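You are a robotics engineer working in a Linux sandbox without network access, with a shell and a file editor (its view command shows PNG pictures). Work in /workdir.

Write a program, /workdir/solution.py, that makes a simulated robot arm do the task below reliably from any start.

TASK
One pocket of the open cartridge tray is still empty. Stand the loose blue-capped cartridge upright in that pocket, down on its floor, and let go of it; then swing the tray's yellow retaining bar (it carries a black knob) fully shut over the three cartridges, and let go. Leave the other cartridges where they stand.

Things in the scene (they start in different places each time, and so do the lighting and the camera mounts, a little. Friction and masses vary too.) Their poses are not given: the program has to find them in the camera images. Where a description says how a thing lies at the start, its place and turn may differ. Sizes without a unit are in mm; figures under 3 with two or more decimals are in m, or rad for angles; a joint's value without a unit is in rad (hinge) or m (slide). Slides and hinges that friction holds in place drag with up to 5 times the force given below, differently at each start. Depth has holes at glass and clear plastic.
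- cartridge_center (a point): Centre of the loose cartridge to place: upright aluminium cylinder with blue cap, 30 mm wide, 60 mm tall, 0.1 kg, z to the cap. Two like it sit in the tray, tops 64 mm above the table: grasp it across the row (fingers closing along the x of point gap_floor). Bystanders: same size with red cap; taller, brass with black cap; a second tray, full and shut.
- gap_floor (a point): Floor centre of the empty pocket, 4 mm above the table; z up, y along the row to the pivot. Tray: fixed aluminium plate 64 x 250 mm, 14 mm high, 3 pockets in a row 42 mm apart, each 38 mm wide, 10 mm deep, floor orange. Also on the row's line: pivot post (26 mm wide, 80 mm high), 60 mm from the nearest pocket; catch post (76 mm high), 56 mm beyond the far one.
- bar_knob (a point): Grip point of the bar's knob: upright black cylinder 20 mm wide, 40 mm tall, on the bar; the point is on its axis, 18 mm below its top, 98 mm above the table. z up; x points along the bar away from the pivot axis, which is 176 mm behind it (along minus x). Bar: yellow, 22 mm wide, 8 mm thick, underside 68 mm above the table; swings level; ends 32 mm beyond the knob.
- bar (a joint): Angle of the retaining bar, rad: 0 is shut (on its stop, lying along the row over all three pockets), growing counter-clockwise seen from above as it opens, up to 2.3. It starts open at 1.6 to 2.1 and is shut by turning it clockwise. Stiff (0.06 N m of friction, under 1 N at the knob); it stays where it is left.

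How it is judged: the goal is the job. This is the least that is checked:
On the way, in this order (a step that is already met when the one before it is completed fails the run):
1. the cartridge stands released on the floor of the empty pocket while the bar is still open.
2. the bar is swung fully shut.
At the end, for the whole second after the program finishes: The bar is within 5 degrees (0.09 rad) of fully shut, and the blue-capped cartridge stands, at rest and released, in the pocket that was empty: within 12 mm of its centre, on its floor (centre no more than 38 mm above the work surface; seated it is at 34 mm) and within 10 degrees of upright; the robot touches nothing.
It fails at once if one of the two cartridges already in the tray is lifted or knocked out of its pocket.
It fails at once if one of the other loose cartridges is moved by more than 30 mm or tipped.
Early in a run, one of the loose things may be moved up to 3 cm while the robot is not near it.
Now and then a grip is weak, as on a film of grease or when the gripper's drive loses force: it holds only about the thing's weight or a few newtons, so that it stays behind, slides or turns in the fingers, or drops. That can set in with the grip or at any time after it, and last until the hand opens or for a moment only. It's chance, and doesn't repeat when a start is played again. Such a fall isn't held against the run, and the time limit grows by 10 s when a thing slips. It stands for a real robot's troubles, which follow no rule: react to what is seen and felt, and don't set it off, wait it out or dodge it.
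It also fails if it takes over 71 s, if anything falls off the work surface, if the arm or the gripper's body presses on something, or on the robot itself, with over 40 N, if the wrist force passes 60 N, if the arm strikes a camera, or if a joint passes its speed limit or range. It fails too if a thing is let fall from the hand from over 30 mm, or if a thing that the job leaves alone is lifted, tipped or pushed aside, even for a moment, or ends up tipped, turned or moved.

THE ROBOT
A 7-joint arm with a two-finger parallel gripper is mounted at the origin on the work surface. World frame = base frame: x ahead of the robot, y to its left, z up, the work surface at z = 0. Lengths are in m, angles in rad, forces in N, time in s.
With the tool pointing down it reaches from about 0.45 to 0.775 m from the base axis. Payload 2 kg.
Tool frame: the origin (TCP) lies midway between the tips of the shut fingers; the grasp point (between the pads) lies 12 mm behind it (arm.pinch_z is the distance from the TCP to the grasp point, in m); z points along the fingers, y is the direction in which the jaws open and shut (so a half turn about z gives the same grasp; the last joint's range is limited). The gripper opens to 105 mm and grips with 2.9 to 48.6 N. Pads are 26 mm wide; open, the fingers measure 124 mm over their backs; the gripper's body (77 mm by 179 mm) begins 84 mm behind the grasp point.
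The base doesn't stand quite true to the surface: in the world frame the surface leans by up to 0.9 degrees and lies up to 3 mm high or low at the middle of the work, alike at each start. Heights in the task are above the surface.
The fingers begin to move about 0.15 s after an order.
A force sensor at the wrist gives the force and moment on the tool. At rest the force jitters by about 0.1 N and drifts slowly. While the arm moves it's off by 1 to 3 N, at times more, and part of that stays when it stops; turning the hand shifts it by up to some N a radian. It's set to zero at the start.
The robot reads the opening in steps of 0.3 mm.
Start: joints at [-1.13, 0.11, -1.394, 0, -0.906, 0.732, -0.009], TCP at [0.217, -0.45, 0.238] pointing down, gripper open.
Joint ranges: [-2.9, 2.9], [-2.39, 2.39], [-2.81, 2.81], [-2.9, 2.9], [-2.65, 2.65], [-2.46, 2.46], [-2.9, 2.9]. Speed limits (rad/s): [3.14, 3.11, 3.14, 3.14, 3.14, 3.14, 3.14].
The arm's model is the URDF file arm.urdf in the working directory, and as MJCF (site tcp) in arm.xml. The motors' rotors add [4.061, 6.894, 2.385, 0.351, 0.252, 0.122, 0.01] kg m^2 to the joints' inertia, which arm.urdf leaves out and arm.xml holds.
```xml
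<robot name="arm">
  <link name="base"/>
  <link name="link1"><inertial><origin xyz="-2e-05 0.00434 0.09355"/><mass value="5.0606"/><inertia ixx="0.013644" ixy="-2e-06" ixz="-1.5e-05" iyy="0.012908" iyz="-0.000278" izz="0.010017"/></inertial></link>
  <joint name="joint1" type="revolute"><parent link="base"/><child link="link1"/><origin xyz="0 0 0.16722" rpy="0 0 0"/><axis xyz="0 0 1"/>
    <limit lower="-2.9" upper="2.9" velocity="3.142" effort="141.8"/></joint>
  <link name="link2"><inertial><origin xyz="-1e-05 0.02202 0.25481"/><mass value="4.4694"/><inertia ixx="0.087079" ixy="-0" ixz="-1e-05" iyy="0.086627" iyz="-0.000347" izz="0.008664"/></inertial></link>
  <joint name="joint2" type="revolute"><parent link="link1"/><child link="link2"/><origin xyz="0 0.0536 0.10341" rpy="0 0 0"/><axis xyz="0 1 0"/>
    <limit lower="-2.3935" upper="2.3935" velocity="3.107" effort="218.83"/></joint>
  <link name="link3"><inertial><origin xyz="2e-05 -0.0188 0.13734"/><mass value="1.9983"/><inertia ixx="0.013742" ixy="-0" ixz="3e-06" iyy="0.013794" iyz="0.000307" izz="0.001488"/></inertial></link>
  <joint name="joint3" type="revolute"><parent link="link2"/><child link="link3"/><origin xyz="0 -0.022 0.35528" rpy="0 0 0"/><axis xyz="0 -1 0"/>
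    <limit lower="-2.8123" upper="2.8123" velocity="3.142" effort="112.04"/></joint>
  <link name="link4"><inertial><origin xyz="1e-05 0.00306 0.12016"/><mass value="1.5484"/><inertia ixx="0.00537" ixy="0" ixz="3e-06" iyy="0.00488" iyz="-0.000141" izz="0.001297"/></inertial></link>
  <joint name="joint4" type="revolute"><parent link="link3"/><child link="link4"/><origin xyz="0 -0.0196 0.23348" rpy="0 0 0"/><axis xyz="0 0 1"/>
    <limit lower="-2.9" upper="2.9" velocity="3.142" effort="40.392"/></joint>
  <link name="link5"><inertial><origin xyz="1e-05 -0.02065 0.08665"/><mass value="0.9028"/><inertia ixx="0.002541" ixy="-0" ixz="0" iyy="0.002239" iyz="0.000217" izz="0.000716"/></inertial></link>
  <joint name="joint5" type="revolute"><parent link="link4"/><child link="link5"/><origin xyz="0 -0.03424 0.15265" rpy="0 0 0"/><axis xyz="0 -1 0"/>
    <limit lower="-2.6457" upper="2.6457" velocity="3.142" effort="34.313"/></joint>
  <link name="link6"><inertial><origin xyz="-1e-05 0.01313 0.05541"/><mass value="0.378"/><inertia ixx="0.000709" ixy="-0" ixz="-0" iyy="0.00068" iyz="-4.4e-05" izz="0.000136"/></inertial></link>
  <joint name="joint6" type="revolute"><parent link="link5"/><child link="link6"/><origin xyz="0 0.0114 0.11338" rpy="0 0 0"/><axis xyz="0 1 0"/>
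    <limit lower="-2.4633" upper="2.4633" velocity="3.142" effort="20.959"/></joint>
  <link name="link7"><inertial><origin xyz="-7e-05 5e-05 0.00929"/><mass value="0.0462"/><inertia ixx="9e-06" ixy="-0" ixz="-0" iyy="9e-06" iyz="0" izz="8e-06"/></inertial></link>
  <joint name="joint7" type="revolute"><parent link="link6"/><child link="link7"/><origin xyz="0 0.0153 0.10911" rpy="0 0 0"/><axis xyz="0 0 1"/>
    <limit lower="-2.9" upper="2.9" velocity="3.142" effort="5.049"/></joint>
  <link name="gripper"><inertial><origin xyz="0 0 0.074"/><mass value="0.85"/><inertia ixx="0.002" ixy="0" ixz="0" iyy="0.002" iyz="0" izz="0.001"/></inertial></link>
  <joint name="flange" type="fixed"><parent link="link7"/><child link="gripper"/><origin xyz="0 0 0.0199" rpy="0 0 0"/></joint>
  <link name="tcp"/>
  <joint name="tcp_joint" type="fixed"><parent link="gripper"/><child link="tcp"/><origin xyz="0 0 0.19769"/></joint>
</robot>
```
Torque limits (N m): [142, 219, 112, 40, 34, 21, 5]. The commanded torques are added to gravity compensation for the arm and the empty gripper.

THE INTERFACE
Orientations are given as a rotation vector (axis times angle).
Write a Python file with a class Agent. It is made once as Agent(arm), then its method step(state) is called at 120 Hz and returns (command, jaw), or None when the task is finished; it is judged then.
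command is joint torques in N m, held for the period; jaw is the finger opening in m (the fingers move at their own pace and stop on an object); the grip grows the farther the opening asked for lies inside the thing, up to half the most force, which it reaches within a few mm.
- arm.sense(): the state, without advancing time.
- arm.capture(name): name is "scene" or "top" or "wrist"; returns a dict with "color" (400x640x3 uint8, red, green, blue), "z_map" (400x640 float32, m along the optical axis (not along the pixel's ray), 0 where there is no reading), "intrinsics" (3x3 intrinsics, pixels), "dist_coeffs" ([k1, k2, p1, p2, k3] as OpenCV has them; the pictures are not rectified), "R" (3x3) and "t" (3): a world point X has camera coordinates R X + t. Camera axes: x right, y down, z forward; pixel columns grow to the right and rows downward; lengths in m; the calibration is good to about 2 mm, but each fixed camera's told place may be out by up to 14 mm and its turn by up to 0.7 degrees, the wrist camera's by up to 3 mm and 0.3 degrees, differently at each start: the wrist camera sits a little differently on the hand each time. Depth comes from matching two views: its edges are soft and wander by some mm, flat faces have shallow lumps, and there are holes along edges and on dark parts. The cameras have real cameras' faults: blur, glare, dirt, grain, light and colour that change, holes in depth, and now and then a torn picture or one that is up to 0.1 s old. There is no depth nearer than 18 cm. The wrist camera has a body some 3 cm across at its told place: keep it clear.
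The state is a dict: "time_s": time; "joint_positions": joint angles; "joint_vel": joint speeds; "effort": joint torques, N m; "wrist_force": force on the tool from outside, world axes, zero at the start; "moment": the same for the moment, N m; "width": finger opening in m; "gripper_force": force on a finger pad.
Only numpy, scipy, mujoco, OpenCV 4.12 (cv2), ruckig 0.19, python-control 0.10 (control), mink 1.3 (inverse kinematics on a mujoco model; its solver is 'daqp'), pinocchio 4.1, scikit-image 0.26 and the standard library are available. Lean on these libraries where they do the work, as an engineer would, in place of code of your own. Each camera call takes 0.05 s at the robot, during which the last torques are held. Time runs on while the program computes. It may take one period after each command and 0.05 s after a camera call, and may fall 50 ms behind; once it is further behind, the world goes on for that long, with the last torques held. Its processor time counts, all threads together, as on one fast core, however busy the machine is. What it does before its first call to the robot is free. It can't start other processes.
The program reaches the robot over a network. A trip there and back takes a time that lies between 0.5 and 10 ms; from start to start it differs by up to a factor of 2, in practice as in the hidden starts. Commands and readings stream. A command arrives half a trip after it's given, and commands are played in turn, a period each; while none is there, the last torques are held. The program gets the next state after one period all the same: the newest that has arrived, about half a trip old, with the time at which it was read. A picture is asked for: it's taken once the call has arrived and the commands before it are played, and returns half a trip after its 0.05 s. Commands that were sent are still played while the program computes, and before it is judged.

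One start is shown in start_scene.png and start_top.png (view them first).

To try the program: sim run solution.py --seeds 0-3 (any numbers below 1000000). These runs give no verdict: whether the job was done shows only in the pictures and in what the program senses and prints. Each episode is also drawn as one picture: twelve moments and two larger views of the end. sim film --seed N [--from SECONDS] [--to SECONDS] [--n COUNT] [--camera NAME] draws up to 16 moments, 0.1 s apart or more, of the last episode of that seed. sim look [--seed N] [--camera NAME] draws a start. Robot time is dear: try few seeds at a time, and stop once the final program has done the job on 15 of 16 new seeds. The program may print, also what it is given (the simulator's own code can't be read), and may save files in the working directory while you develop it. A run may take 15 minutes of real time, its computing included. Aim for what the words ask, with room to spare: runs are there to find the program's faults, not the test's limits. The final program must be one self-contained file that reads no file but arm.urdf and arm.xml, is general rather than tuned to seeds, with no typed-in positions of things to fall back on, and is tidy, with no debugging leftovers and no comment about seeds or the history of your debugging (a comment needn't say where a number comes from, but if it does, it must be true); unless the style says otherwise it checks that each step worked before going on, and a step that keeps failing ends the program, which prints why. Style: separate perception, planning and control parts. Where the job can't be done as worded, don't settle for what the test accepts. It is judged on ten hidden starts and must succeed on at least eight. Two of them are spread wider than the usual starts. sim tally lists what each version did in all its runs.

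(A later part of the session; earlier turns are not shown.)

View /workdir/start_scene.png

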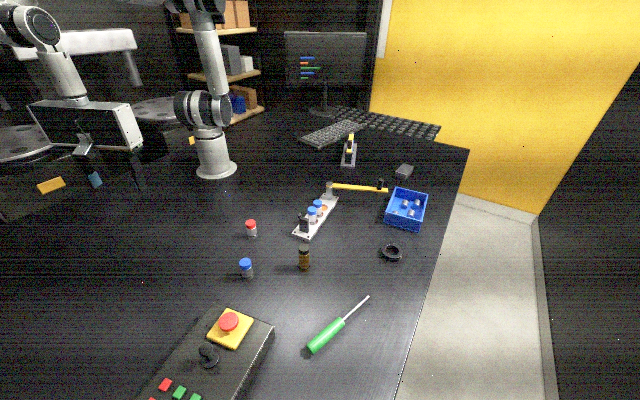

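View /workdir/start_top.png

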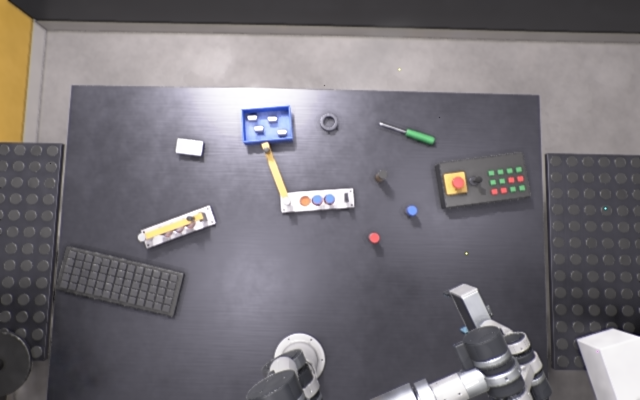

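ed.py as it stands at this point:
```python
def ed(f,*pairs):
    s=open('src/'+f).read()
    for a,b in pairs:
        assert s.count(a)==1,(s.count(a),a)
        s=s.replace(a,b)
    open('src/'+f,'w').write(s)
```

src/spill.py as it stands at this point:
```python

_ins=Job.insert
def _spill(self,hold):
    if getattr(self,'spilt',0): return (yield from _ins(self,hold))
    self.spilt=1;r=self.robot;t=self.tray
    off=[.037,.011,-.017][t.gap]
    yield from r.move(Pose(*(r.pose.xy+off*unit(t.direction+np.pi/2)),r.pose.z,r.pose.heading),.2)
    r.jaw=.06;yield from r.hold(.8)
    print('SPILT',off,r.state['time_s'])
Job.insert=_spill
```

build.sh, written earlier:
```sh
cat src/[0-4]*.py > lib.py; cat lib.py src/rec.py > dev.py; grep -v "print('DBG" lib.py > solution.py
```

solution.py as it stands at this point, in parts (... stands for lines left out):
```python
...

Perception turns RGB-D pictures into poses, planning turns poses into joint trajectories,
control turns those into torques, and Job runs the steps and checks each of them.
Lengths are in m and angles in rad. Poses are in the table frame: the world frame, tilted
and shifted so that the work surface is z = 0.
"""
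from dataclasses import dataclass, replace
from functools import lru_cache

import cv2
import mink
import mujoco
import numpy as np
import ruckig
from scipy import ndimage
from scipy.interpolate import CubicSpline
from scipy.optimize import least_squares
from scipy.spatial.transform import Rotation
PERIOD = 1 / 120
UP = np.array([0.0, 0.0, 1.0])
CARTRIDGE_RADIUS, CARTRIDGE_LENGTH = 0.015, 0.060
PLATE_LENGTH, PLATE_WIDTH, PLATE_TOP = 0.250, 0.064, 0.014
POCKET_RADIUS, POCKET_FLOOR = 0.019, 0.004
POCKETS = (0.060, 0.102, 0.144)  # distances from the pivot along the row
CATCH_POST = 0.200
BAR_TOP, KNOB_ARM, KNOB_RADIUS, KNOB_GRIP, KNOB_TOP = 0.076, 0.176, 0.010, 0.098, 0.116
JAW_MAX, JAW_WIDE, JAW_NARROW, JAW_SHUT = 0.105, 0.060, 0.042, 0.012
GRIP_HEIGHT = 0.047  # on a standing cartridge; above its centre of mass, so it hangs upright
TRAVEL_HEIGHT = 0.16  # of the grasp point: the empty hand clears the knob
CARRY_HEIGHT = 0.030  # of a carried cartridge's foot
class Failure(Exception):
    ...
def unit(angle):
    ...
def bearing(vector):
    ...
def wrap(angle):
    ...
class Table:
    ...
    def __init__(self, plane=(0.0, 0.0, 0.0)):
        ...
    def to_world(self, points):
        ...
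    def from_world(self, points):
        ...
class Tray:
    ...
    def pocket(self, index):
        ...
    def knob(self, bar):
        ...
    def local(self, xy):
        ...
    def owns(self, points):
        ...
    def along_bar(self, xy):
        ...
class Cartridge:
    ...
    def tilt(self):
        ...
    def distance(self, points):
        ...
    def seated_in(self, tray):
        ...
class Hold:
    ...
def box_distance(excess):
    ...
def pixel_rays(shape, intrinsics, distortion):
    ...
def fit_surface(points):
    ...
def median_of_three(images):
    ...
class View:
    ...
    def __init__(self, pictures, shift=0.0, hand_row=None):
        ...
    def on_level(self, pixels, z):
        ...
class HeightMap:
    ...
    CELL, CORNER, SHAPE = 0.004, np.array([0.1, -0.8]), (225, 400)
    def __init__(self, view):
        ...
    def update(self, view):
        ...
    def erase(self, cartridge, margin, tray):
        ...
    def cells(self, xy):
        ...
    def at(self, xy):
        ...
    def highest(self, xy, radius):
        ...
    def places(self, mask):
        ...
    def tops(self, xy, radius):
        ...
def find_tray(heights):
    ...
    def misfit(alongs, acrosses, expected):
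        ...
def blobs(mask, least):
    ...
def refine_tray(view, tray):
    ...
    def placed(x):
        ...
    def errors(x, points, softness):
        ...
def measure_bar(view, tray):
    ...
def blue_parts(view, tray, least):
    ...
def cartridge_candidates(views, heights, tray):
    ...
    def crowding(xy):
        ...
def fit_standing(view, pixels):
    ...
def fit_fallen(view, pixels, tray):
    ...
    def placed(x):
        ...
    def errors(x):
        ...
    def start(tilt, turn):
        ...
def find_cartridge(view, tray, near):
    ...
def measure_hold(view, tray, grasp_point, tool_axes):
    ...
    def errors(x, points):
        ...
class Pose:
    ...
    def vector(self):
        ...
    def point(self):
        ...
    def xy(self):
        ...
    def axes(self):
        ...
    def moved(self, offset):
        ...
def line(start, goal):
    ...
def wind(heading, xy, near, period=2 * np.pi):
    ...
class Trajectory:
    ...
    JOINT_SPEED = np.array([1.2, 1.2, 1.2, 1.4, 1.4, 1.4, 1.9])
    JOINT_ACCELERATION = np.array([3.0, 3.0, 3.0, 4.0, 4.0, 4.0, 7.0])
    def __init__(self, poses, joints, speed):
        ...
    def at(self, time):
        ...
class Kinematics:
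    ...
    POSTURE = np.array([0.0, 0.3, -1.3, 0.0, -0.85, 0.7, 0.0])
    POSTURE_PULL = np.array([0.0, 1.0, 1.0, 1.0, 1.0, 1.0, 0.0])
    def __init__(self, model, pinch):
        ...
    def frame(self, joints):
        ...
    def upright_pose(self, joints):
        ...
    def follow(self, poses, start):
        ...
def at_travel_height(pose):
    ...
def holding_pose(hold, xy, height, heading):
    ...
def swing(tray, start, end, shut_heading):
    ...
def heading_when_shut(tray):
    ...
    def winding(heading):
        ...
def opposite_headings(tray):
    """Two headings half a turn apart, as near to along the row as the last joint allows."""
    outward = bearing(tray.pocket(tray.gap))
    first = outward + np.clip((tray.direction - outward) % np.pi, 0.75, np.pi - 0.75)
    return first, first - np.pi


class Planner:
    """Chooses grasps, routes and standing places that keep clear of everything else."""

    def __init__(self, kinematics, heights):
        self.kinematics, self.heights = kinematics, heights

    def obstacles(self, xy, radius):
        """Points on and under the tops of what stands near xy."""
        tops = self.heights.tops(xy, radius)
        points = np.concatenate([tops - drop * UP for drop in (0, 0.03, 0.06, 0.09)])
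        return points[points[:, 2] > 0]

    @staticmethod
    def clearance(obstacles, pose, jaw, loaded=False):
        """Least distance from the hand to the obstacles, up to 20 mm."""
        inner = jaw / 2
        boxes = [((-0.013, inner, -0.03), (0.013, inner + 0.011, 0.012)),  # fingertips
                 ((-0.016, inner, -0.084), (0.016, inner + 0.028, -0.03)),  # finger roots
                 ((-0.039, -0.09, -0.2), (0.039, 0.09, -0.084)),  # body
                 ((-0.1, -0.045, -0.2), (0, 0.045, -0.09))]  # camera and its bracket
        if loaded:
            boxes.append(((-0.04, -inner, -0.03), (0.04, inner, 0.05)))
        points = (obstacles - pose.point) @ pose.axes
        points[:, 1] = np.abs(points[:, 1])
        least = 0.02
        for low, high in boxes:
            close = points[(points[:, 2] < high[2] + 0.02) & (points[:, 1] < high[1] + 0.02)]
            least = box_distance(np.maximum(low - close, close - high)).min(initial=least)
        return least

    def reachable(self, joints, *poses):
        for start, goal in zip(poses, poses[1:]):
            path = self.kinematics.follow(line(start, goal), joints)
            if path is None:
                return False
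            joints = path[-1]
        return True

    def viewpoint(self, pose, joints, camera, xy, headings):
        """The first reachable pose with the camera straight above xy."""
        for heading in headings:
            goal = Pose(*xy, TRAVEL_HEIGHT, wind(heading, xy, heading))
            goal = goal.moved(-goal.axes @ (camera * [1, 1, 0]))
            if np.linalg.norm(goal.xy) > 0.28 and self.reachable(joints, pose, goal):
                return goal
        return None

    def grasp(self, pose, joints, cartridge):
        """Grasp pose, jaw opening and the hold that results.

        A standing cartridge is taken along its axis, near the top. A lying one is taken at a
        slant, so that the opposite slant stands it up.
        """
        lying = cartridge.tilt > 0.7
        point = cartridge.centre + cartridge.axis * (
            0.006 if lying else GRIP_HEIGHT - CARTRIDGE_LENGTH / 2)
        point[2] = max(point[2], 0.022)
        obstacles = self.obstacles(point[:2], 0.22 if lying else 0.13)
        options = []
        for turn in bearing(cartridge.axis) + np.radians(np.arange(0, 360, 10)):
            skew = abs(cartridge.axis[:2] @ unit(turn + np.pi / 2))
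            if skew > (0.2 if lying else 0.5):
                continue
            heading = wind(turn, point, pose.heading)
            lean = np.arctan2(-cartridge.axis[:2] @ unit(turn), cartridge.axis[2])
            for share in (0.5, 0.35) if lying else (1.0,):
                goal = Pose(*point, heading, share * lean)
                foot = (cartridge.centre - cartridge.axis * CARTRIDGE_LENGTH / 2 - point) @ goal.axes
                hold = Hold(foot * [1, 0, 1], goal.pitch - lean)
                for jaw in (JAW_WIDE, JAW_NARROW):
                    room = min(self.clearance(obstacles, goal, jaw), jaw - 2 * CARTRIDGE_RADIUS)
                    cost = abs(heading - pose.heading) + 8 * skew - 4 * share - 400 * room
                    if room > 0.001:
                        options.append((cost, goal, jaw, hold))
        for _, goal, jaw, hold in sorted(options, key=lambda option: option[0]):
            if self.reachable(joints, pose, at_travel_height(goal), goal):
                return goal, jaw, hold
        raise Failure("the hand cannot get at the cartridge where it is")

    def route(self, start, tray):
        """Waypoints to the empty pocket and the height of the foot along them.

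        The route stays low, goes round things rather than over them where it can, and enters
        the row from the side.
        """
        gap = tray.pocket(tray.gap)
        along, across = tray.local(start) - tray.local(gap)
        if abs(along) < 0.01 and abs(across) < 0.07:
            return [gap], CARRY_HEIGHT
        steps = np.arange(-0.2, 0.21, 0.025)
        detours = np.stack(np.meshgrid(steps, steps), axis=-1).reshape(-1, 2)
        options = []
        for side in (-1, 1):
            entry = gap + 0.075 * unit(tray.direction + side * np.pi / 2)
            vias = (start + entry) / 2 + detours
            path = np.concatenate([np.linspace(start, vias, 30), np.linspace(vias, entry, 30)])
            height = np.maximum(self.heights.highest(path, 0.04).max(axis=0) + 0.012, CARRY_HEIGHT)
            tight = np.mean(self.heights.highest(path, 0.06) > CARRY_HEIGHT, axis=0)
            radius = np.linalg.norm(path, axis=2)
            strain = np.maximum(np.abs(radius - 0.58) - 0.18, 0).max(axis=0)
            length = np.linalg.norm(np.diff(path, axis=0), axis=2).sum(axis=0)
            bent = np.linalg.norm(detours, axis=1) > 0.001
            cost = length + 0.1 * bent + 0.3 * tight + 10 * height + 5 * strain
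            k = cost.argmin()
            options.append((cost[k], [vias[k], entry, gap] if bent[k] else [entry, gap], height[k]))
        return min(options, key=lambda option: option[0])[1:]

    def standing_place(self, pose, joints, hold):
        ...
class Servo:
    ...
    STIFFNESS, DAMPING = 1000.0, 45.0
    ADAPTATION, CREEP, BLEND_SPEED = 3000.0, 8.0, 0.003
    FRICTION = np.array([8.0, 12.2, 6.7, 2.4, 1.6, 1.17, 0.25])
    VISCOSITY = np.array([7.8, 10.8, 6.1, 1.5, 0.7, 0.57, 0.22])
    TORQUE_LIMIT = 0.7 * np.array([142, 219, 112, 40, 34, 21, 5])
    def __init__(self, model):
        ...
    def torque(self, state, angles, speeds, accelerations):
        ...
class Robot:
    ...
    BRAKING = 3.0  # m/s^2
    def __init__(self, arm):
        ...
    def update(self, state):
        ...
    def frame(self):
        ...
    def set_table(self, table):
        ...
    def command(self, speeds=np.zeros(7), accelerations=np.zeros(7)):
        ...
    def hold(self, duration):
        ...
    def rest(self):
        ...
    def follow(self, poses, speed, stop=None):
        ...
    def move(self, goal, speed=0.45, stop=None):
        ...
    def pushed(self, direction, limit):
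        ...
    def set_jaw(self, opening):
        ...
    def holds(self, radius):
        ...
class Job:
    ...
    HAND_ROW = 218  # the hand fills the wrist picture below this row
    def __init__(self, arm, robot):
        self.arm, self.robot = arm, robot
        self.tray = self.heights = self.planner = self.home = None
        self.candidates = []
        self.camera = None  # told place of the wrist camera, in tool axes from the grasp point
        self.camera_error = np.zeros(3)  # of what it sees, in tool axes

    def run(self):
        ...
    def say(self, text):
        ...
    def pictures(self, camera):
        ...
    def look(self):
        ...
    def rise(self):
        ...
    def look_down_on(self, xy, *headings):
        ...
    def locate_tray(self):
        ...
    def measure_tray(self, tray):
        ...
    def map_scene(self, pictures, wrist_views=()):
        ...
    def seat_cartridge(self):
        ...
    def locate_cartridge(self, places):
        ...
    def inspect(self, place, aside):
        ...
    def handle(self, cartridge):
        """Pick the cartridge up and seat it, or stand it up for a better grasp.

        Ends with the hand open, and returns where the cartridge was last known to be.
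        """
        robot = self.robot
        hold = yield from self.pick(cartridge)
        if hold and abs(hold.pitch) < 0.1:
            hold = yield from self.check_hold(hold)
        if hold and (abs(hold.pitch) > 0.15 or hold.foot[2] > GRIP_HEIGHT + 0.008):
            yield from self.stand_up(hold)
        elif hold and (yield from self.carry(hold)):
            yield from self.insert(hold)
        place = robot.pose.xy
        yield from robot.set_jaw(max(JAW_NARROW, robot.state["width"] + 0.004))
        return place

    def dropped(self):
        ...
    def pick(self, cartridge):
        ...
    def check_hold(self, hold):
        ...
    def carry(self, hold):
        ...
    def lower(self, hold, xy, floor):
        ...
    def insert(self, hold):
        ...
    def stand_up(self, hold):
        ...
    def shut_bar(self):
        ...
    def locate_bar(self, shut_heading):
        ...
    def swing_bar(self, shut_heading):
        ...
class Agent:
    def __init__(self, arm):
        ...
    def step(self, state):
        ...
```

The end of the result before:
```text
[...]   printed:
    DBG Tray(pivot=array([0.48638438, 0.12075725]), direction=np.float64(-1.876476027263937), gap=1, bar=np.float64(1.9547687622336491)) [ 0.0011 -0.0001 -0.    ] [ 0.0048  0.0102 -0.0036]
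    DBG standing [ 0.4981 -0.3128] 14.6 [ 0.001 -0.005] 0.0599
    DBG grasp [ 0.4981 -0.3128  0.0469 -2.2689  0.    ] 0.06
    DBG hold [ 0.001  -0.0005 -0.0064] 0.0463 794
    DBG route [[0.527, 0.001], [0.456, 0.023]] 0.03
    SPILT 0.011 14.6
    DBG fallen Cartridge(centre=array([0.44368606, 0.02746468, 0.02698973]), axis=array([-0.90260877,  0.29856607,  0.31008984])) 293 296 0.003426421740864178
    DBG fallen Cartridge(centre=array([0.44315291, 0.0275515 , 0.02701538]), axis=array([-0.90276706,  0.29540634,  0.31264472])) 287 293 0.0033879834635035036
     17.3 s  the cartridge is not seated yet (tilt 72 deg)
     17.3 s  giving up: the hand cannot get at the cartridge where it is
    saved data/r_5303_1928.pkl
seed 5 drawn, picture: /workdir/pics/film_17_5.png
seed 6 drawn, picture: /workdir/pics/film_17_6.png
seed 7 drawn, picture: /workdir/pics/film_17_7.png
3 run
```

```bash
cd /workdir; sim film --seed 5 --from 19 --to 34 --n 12 --camera top
```

View /workdir/pics/film_17_7.png

```text
picture: /workdir/pics/part_0_5.png
```

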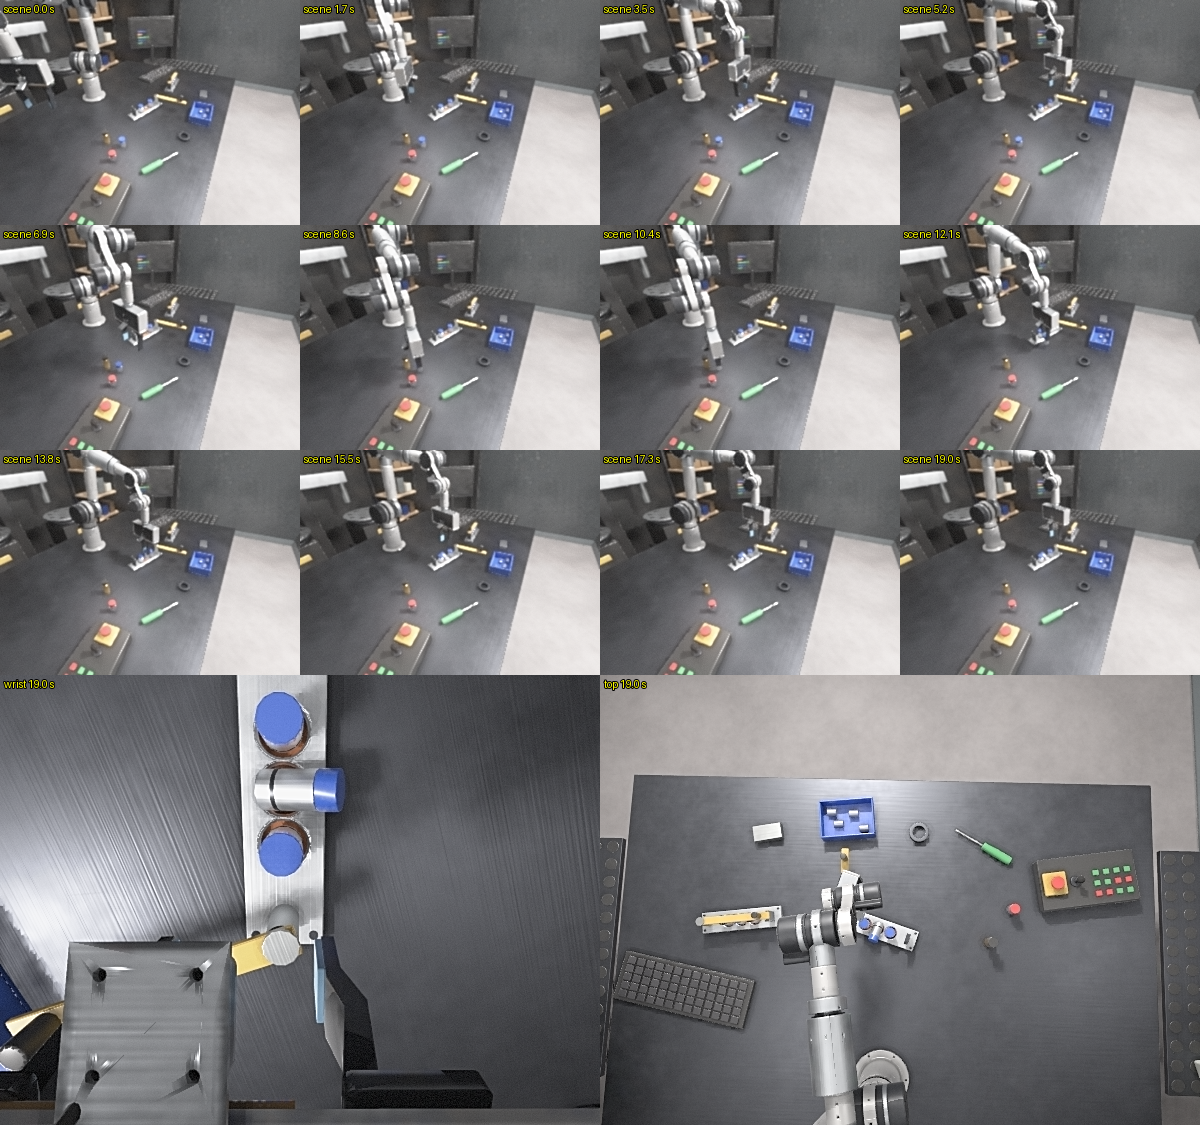

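```bash
cd /workdir; python3 - <<'E'
s=open('src/2_plan.py').read()
a=s.index('    def grasp(');b=s.index('    def route(')
s=s[:a]+'''    @staticmethod
    def grasp_options(pose, cartridge):
        """Possible grasps, as cost, pose and the hold that results.

        A standing cartridge is taken along its axis, near the top. A lying one is taken at a
        slant, so that the opposite slant stands it up.
        """
        if cartridge.tilt > 0.7:
            offsets, slants, most_skew = (0.006, -0.006, 0.018, 0.026), (0.5, 0.35), 0.2
        else:
            offsets, slants, most_skew = (GRIP_HEIGHT - CARTRIDGE_LENGTH / 2,), (1.0,), 0.5
        turns = bearing(cartridge.axis) + np.radians(np.arange(0, 360, 10))
        foot = cartridge.centre - cartridge.axis * CARTRIDGE_LENGTH / 2
        for turn, offset, slant in product(turns, offsets, slants):
            skew = abs(cartridge.axis[:2] @ unit(turn + np.pi / 2))
            if skew > most_skew:
                continue
            x, y, z = cartridge.centre + offset * cartridge.axis
            lean = np.arctan2(-cartridge.axis[:2] @ unit(turn), cartridge.axis[2])
            goal = Pose(x, y, max(z, 0.022), wind(turn, (x, y), pose.heading), slant * lean)
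            hold = Hold((foot - goal.point) @ goal.axes * [1, 0, 1], goal.pitch - lean)
            cost = abs(goal.heading - pose.heading) + 8 * skew + 150 * abs(offset - offsets[0])
            yield cost - 4 * slant, goal, hold

    def grasp(self, pose, joints, cartridge):
        """The best grasp that is clear and in reach, as pose, jaw opening and hold."""
        obstacles = self.obstacles(cartridge.centre[:2], 0.22 if cartridge.tilt else 0.13)
        options = []
        for cost, goal, hold in self.grasp_options(pose, cartridge):
            for jaw in (JAW_WIDE, JAW_NARROW):
                room = min(self.clearance(obstacles, goal, jaw), jaw - 2 * CARTRIDGE_RADIUS)
                if room > 0.001:
                    options.append((cost - 400 * room, goal, jaw, hold))
        for _, goal, jaw, hold in sorted(options, key=lambda option: option[0]):
            if self.reachable(joints, pose, at_travel_height(goal), goal):
                return goal, jaw, hold
        raise Failure("the hand cannot get at the cartridge where it is")

'''+s[b:]
open('src/2_plan.py','w').write(s)
from ed import ed
ed('4_job.py',('''        self.candidates = []
''','''        self.overview = None  # the fixed camera that found the tray, and its correction
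        self.candidates = []
'''),
('''        if hold and abs(hold.pitch) < 0.1:
''','''        if hold and abs(hold.pitch) < 0.1:  # the camera cannot measure a slanted hold
'''))
E
sh build.sh; cat lib.py src/spill.py src/rec.py > spill.py; sim run spill.py --seeds 7 | grep -v -e refine -e cands -e misfit -e 'DBG bar' -e knob; awk 'length>100' solution.py; python3 -m pyflakes solution.py; sed -n '/^class Job/,$p' solution.py
```

```text
seed 7: ran (8.5 s, 0.18 s of it while the program computed)
  peaks (forces smoothed over 0.04 s; joint_speed as a share of its limit): {'wrist_N': 1.1, 'joint_speed': 0.6}
  printed:
    DBG Tray(pivot=array([0.4864493, 0.1207129]), direction=np.float64(-1.8771692482937246), gap=1, bar=np.float64(1.9547687622336491)) [ 0.001  -0.0001 -0.    ] [ 0.0048  0.0102 -0.0036]
    DBG standing [ 0.498  -0.3128] 14.6 [-0.    -0.007] 0.0599
    Traceback (most recent call last):
      File "/workdir/spill.py", line 1244, in step
        try: o=super().step(st)
               ~~~~~~~~~~~~^^^^
      File "/workdir/spill.py", line 1217, in step
        return next(self.steps, None)
      File "/workdir/spill.py", line 902, in run
        yield from self.seat_cartridge()
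      File "/workdir/spill.py", line 999, in seat_cartridge
        last_seen = yield from self.handle(cartridge)
                    ^^^^^^^^^^^^^^^^^^^^^^^^^^^^^^^^^
      File "/workdir/spill.py", line 1047, in handle
        hold = yield from self.pick(cartridge)
               ^^^^^^^^^^^^^^^^^^^^^^^^^^^^^^^
      File "/workdir/spill.py", line 1064, in pick
        goal, robot.jaw, hold = self.planner.grasp(robot.pose, robot.joints, cartridge)
                                ~~~~~~~~~~~~~~~~~~^^^^^^^^^^^^^^^^^^^^^^^^^^^^^^^^^^^^^
      File "/workdir/spill.py", line 712, in grasp
        for cost, goal, hold in self.grasp_options(pose, cartridge):
                                ~~~~~~~~~~~~~~~~~~^^^^^^^^^^^^^^^^^
      File "/workdir/spill.py", line 697, in grasp_options
        for turn, offset, slant in product(turns, offsets, slants):
                                   ^^^^^^^
    NameError: name 'product' is not defined
    
    saved data/r_13660_729.pkl
seed 7 drawn, picture: /workdir/pics/film_18_7.png
1 run
        offsets = [a * unit(angles) + c * unit(angles + np.pi / 2) for a in alongs for c in acrosses]
    bar = misfit((0.03, 0.08, 0.13), (-0.004, 0.004), BAR_TOP) + misfit([KNOB_ARM], [0], KNOB_TOP) / 2
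    starts = [start(tilt, turn) for tilt in (0.3, 1.0, 1.57, 1.9) for turn in np.arange(0, 6.2, 0.3)]
                   key=lambda pixels: np.linalg.norm(view.points[pixels][:, :2].mean(axis=0) - near))
        demand = accelerations + self.STIFFNESS * error + self.DAMPING * (speeds - state["joint_vel"])
        jammed = yield from robot.follow(arc, 0.16, lambda: np.linalg.norm(robot.force - before) > 25)
solution.py:692:36: undefined name 'product'
class Job:
    """The steps of the task, each checked before the next begins."""
    HAND_ROW = 218  # the hand fills the wrist picture below this row

    def __init__(self, arm, robot):
        self.arm, self.robot = arm, robot
        self.tray = self.heights = self.planner = self.home = None
        self.overview = None  # the fixed camera that found the tray, and its correction
        self.candidates = []
        self.camera = None  # told place of the wrist camera, in tool axes from the grasp point
        self.camera_error = np.zeros(3)  # of what it sees, in tool axes

    def run(self):
        self.home = self.robot.pose
        try:
            yield from self.locate_tray()
            yield from self.seat_cartridge()
            yield from self.shut_bar()
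            self.say("done: the cartridge is seated and the bar is shut")
        except Failure as reason:
            self.say(f"giving up: {reason}")
        yield from self.robot.rest()

    def say(self, text):
        print(f"{self.robot.state['time_s']:5.1f} s  {text}")

    def pictures(self, camera):
        yield from self.robot.rest()
        return [self.arm.capture(camera) for _ in range(3)]

    def look(self):
        pictures = yield from self.pictures("wrist")
        return View(pictures, -self.robot.pose.axes @ self.camera_error, self.HAND_ROW)

    def rise(self):
        if self.robot.pose.z < TRAVEL_HEIGHT - 0.01:
            yield from self.robot.move(at_travel_height(self.robot.pose), 0.25)

    def look_down_on(self, xy, *headings):
        """A wrist view from straight above xy, or None if that is out of reach."""
        robot = self.robot
        yield from self.rise()
        goal = self.planner.viewpoint(robot.pose, robot.joints, self.camera, xy, headings)
        if goal is None:
            return None
        yield from robot.move(goal)
        return (yield from self.look())

    # Finding the tray

    def locate_tray(self):
        view = yield from self.look()
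        point, axes = self.robot.frame()
        self.camera = (Table(view.plane).to_world(view.eye) - point) @ axes
        for camera in ("top", "scene", "top"):
            pictures = yield from self.pictures(camera)
            self.heights = HeightMap(View(pictures))
            self.planner = Planner(self.robot.kinematics, self.heights)
            rough = find_tray(self.heights)
            if rough is not None:
                views = yield from self.measure_tray(rough)
                if views:
                    shift = np.append(self.tray.pocket(1) - rough.pocket(1), 0)
                    self.overview = camera, shift
                    yield from self.map_scene(pictures, views)
                    return
                yield from self.robot.move(self.home)
            self.say(f"the {camera} camera did not lead to the open tray")
        raise Failure("the open tray was not found")

    def measure_tray(self, tray):
        """Look at the empty pocket twice, half a turn apart, and return the views.

        The wrist camera's mounting error turns with the hand, so the mean of the two results
        is free of it, and half their difference is that error.
        """
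        views, trays = [], []
        for heading in opposite_headings(tray):
            for _ in range(2):
                view = yield from self.look_down_on(tray.pocket(tray.gap), heading)
                found = view and refine_tray(view, tray)
                if found:
                    break
            else:
                return None
            tray = found
            views.append(view)
            trays.append(tray)
        first, second = trays
        error = (second.pocket(tray.gap) - first.pocket(tray.gap)) / 2
        if np.linalg.norm(error) > 0.009:
            return None
        self.camera_error = np.append(error, 0) @ self.robot.pose.axes
        self.tray = replace(tray, pivot=(first.pivot + second.pivot) / 2,
                            direction=(first.direction + second.direction) / 2)
        self.robot.set_table(Table((views[0].plane + views[1].plane) / 2))
        return views

    def map_scene(self, pictures, wrist_views=()):
        """Map the obstacles and list the places where the loose cartridge may be."""
        overview = View(pictures, self.overview[1])
        side_view = View((yield from self.pictures("scene")))
        for view in (overview, *wrist_views):
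            self.heights.update(view)
        self.candidates = cartridge_candidates([overview, side_view], self.heights, self.tray)

    # Seating the cartridge

    def seat_cartridge(self):
        cartridge = yield from self.locate_cartridge(self.candidates)
        for _ in range(6):
            last_seen = yield from self.handle(cartridge)
            cartridge = yield from self.locate_cartridge([last_seen])
            if cartridge.seated_in(self.tray):
                self.say("the cartridge stands in the pocket")
                return
            self.say(f"the cartridge is not seated yet (tilt {np.degrees(cartridge.tilt):.0f} deg)")
        raise Failure("the cartridge would not go into the pocket")

    def locate_cartridge(self, places):
        """Look closely at the places, then at what the fixed cameras show with the arm aside.

        The later rounds look from a little to one side, in case glare hid the cap.
        """
        for aside in (0, -0.06, 0.06):
            if aside:
                self.say("searching for the cartridge")
                yield from self.robot.move(self.home)
                yield from self.map_scene((yield from self.pictures(self.overview[0])))
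                places = self.candidates
            for place in places[:4]:
                cartridge = yield from self.inspect(place, aside)
                if cartridge:
                    return cartridge
        raise Failure("the loose blue-capped cartridge was not found")

    def inspect(self, place, aside):
        """Measure the cartridge near the place, once it is at rest below the camera."""
        for _ in range(5):
            headings = self.robot.pose.heading + np.radians([0, 45, -45, 90, -90, 135, -135, 180])
            view = yield from self.look_down_on(place + (aside, 0), *headings)
            cartridge = view and find_cartridge(view, self.tray, place)
            if not cartridge:
                return None
            self.heights.erase(Cartridge(np.append(place, cartridge.centre[2]), cartridge.axis),
                               0.012, self.tray)
            self.heights.update(view)
            self.heights.erase(cartridge, 0.012, self.tray)
            if np.linalg.norm(cartridge.centre[:2] - place) < (0.004 if cartridge.tilt else 0.02):
                return cartridge
            place = cartridge.centre[:2]
        return None

    def handle(self, cartridge):
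        """Pick the cartridge up and seat it, or stand it up for a better grasp.

        Ends with the hand open, and returns where the cartridge was last known to be.
        """
        robot = self.robot
        hold = yield from self.pick(cartridge)
        if hold and abs(hold.pitch) < 0.1:  # the camera cannot measure a slanted hold
            hold = yield from self.check_hold(hold)
        if hold and (abs(hold.pitch) > 0.15 or hold.foot[2] > GRIP_HEIGHT + 0.008):
            yield from self.stand_up(hold)
        elif hold and (yield from self.carry(hold)):
            yield from self.insert(hold)
        place = robot.pose.xy
        yield from robot.set_jaw(max(JAW_NARROW, robot.state["width"] + 0.004))
        return place

    def dropped(self):
        return self.robot.state["width"] < CARTRIDGE_RADIUS * 1.5

    def pick(self, cartridge):
        """Grasp and lift the cartridge; returns the planned hold, or None."""
        robot = self.robot
        goal, robot.jaw, hold = self.planner.grasp(robot.pose, robot.joints, cartridge)
        yield from robot.move(at_travel_height(goal))
        yield from robot.move(goal.moved(0.035 * UP), 0.25)
        if (yield from robot.move(goal, 0.06, robot.pushed(UP, 8))):
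            self.say("the fingers met something on the way down")
            return None
        yield from robot.set_jaw(JAW_SHUT)
        if not robot.holds(CARTRIDGE_RADIUS):
            self.say("the fingers did not close on the cartridge")
            return None
        lift = max(CARRY_HEIGHT - max(goal.z - hold.foot[2], 0), 0.01)
        yield from robot.move(goal.moved(lift * UP), 0.1)
        if self.dropped():
            self.say("the cartridge stayed behind")
            return None
        return hold

    def check_hold(self, hold):
        """The hold as the wrist camera sees it now, or None if the hand is empty."""
        view = yield from self.look()
        seen = measure_hold(view, self.tray, *self.robot.frame())
        yield self.robot.command()
        if self.dropped():
            self.say("the cartridge slipped out of the hand")
            return None
        if seen and (seen.foot[2] - hold.foot[2] > 0.005 or abs(seen.pitch - hold.pitch) > 0.1):
            self.say("the cartridge has moved in the fingers")
        return seen or hold

    def carry(self, hold):
        """Bring the cartridge over the empty pocket; returns whether it is still held."""
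        robot, tray = self.robot, self.tray
        start = (robot.pose.point + robot.pose.axes @ hold.foot)[:2]
        waypoints, height = self.planner.route(start, tray)
        heading = wind(tray.direction, waypoints[-1], robot.pose.heading, np.pi)
        if height > CARRY_HEIGHT + 0.005:
            yield from robot.move(holding_pose(hold, start, height, robot.pose.heading), 0.2)
        for xy in waypoints:
            if (yield from robot.move(holding_pose(hold, xy, height, heading), 0.2, self.dropped)):
                self.say("the cartridge slipped out of the hand")
                return False
        return True

    def lower(self, hold, xy, floor):
        """Lower the cartridge until it bears on something; returns its height over the floor."""
        robot = self.robot
        seated = holding_pose(hold, xy, floor, robot.pose.heading)
        touching = robot.pushed(UP, 4)
        # The last leg goes deep enough to land the cartridge even if its hold was misjudged.
        deepest = min(0, floor + GRIP_HEIGHT - seated.z) - 0.006
        for height, speed in ((0.02, 0.1), (0.007, 0.03), (deepest, 0.012)):
            goal = seated.moved(height * UP)
            if robot.pose.z > goal.z + 0.002 and (
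                    yield from robot.move(goal, speed, lambda: touching() or self.dropped())):
                break
        return robot.pose.z - seated.z

    def insert(self, hold):
        """Set the cartridge on the pocket's floor, or on the table if it will not go in."""
        robot, gap = self.robot, self.tray.pocket(self.tray.gap)
        for _ in range(3):
            hold = yield from self.check_hold(hold)
            if hold is None:
                return
            if abs(hold.pitch) > 0.25:
                break
            above = holding_pose(hold, gap, PLATE_TOP + 0.008, robot.pose.heading)
            yield from robot.move(above, 0.1, robot.pushed(UP, 6))
            if (yield from self.lower(hold, gap, POCKET_FLOOR)) < 0.006:
                return
            self.say("the cartridge stopped above the pocket's floor")
            yield from robot.move(holding_pose(hold, gap, CARRY_HEIGHT, robot.pose.heading), 0.1)
        yield from self.stand_up(hold)

    def stand_up(self, hold):
        """Set the cartridge upright on a free part of the table."""
        self.say("standing the cartridge on the table to grasp it again")
        robot = self.robot
        yield from robot.rest()
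        poses, spot = self.planner.standing_place(robot.pose, robot.joints, hold)
        for pose in poses:
            if (yield from robot.move(pose, 0.2, self.dropped)):
                self.say("the cartridge slipped out of the hand")
                return
        yield from robot.hold(0.15)
        yield from self.lower(hold, spot, 0)

    # Shutting the bar

    def shut_bar(self):
        tray = self.tray
        shut_heading = heading_when_shut(tray)
        yield from self.locate_bar(shut_heading)
        for _ in range(4):
            yield from self.swing_bar(shut_heading)
            yield from self.locate_bar(shut_heading)
            if tray.bar < 0.03:
                return
            self.say(f"the bar is still open by {np.degrees(tray.bar):.0f} deg")
        raise Failure("the bar would not shut")

    def locate_bar(self, shut_heading):
        """Measure the bar's angle, looking first where it should be, then along its swing."""
        tray = self.tray
        for guess in (tray.bar, 0.3, 1.1, 1.9):
            heading = shut_heading + guess
            place = tray.pivot + 0.15 * unit(tray.direction + guess)
            view = yield from self.look_down_on(place, heading, heading + np.pi)
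            angle = view and measure_bar(view, replace(tray, bar=guess))
            if angle is not None:
                tray.bar = angle
                return
        raise Failure("the bar was not found")

    def swing_bar(self, shut_heading):
        """Take the knob, turn the bar until it meets its stop, and let go."""
        robot, tray = self.robot, self.tray
        nearly = min(tray.bar, 0.05)
        arc = swing(tray, tray.bar, nearly, shut_heading)
        robot.jaw = JAW_WIDE
        yield from robot.move(at_travel_height(arc[0]))
        if (yield from robot.move(arc[0], 0.08, robot.pushed(UP, 8))):
            self.say("the fingers met something above the knob")
            return
        yield from robot.set_jaw(JAW_SHUT)
        if not robot.holds(KNOB_RADIUS):
            self.say("the fingers did not close on the knob")
            yield from robot.set_jaw(JAW_NARROW)
            return
        before = robot.force
        jammed = yield from robot.follow(arc, 0.16, lambda: np.linalg.norm(robot.force - before) > 25)
        if not jammed:
            yield from robot.hold(0.1)
            on_stop = robot.pushed(np.append(unit(tray.direction + np.pi / 2), 0), 4)
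            yield from robot.follow(swing(tray, nearly, -0.04, shut_heading), 0.012, on_stop)
        tray.bar = robot.pose.heading - shut_heading
        yield from robot.set_jaw(JAW_NARROW)


class Agent:
    def __init__(self, arm):
        cv2.setNumThreads(1)
        self.robot = Robot(arm)
        self.steps = Job(arm, self.robot).run()

    def step(self, state):
        self.robot.update(state)
        return next(self.steps, None)
```

```bash
cd /workdir; python3 - <<'E'
from ed import ed
ed('0_head.py',('from functools import lru_cache\n','from functools import lru_cache\nfrom itertools import product\n'))
ed('1_perc.py',
('np.pi / 2) for a in alongs for c in acrosses]','np.pi / 2)\n                   for a, c in product(alongs, acrosses)]'),
('BAR_TOP) + misfit([KNOB_ARM]','BAR_TOP)\n    bar += misfit([KNOB_ARM]'),
('[start(tilt, turn) for tilt in (0.3, 1.0, 1.57, 1.9) for turn in np.arange(0, 6.2, 0.3)]','[start(*lean) for lean in product((0.3, 1.0, 1.57, 1.9), np.arange(0, 6.2, 0.3))]'),
('key=lambda pixels: np.linalg.norm(view.points[pixels][:, :2]','key=lambda part: np.linalg.norm(view.points[part][:, :2]'))
ed('3_ctrl.py',('        demand = accelerations + self.STIFFNESS * error + self.DAMPING * (speeds - state["joint_vel"])','        speed_error = speeds - state["joint_vel"]\n        demand = accelerations + self.STIFFNESS * error + self.DAMPING * speed_error'))
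ed('4_job.py',('robot.follow(arc, 0.16, lambda','robot.follow(\n            arc, 0.16, lambda'),('# the camera cannot measure a slanted hold','# a slanted hold is taken as planned'))
E
sh build.sh; python3 -m pyflakes solution.py && { cat lib.py src/spill.py src/rec.py > spill.py; sim run spill.py --seeds 7 | grep -v -e refine -e cands -e misfit -e 'DBG bar' -e knob; }
```

```text
seed 7: ran (55.73 s, 0.44 s of it while the program computed)
  peaks (forces smoothed over 0.04 s; joint_speed as a share of its limit): {'wrist_N': 9.88, 'joint_speed': 0.6}
  printed:
    DBG Tray(pivot=array([0.48658884, 0.12065444]), direction=np.float64(-1.8787086760712701), gap=1, bar=np.float64(1.9547687622336491)) [ 0.0011 -0.0001 -0.    ] [ 0.0049  0.0103 -0.0037]
    DBG standing [ 0.4983 -0.313 ] 14.6 [ 0.002 -0.01 ] 0.0599
    DBG grasp [ 0.4983 -0.313   0.0469 -2.2689  0.    ] 0.06
    DBG hold [ 0.001  -0.0004 -0.0148] 0.0449 804
    DBG route [[0.527, 0.001], [0.456, 0.023]] 0.03
    SPILT 0.011 14.5833
    DBG fallen Cartridge(centre=array([0.39467053, 0.0430206 , 0.02105211]), axis=array([-0.92455165,  0.29820642, -0.23722811])) 289 298 -0.0006365422824682349
    DBG fallen Cartridge(centre=array([0.39456554, 0.04301021, 0.02083814]), axis=array([-0.92581659,  0.29622132, -0.23476918])) 287 291 -0.0007857056750849439
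     17.5 s  the cartridge is not seated yet (tilt 104 deg)
    DBG grasp [ 0.389   0.0448  0.022  -0.3097  0.9039] 0.06
     23.2 s  standing the cartridge on the table to grasp it again
    DBG lower -0.001 [ 0.8 -0.5  3.2]
    DBG standing [0.5393 0.0156] 14.4 [-0.012 -0.001] 0.0599
     34.3 s  the cartridge is not seated yet (tilt 0 deg)
    DBG grasp [ 0.5393  0.0156  0.0469 -0.3491  0.    ] 0.06
    DBG hold [ 0.0007 -0.0004 -0.0102] 0.0461 786
    DBG route [[0.527, 0.001], [0.456, 0.023]] 0.03
    DBG hold [ 0.0006 -0.0004 -0.01  ] 0.047 792
    DBG lower -0.0001 [-0.   0.6  3.2]
    DBG standing [0.456  0.0227] 14.6 [0.001 0.013] 0.0639
     44.0 s  the cartridge stands in the pocket
    DBG swing False -0.007 [6.1 0.2 4.9]
     53.8 s  done: the cartridge is seated and the bar is shut
    saved data/r_14955_6197.pkl
seed 7 drawn, picture: /workdir/pics/film_19_7.png
1 run
```

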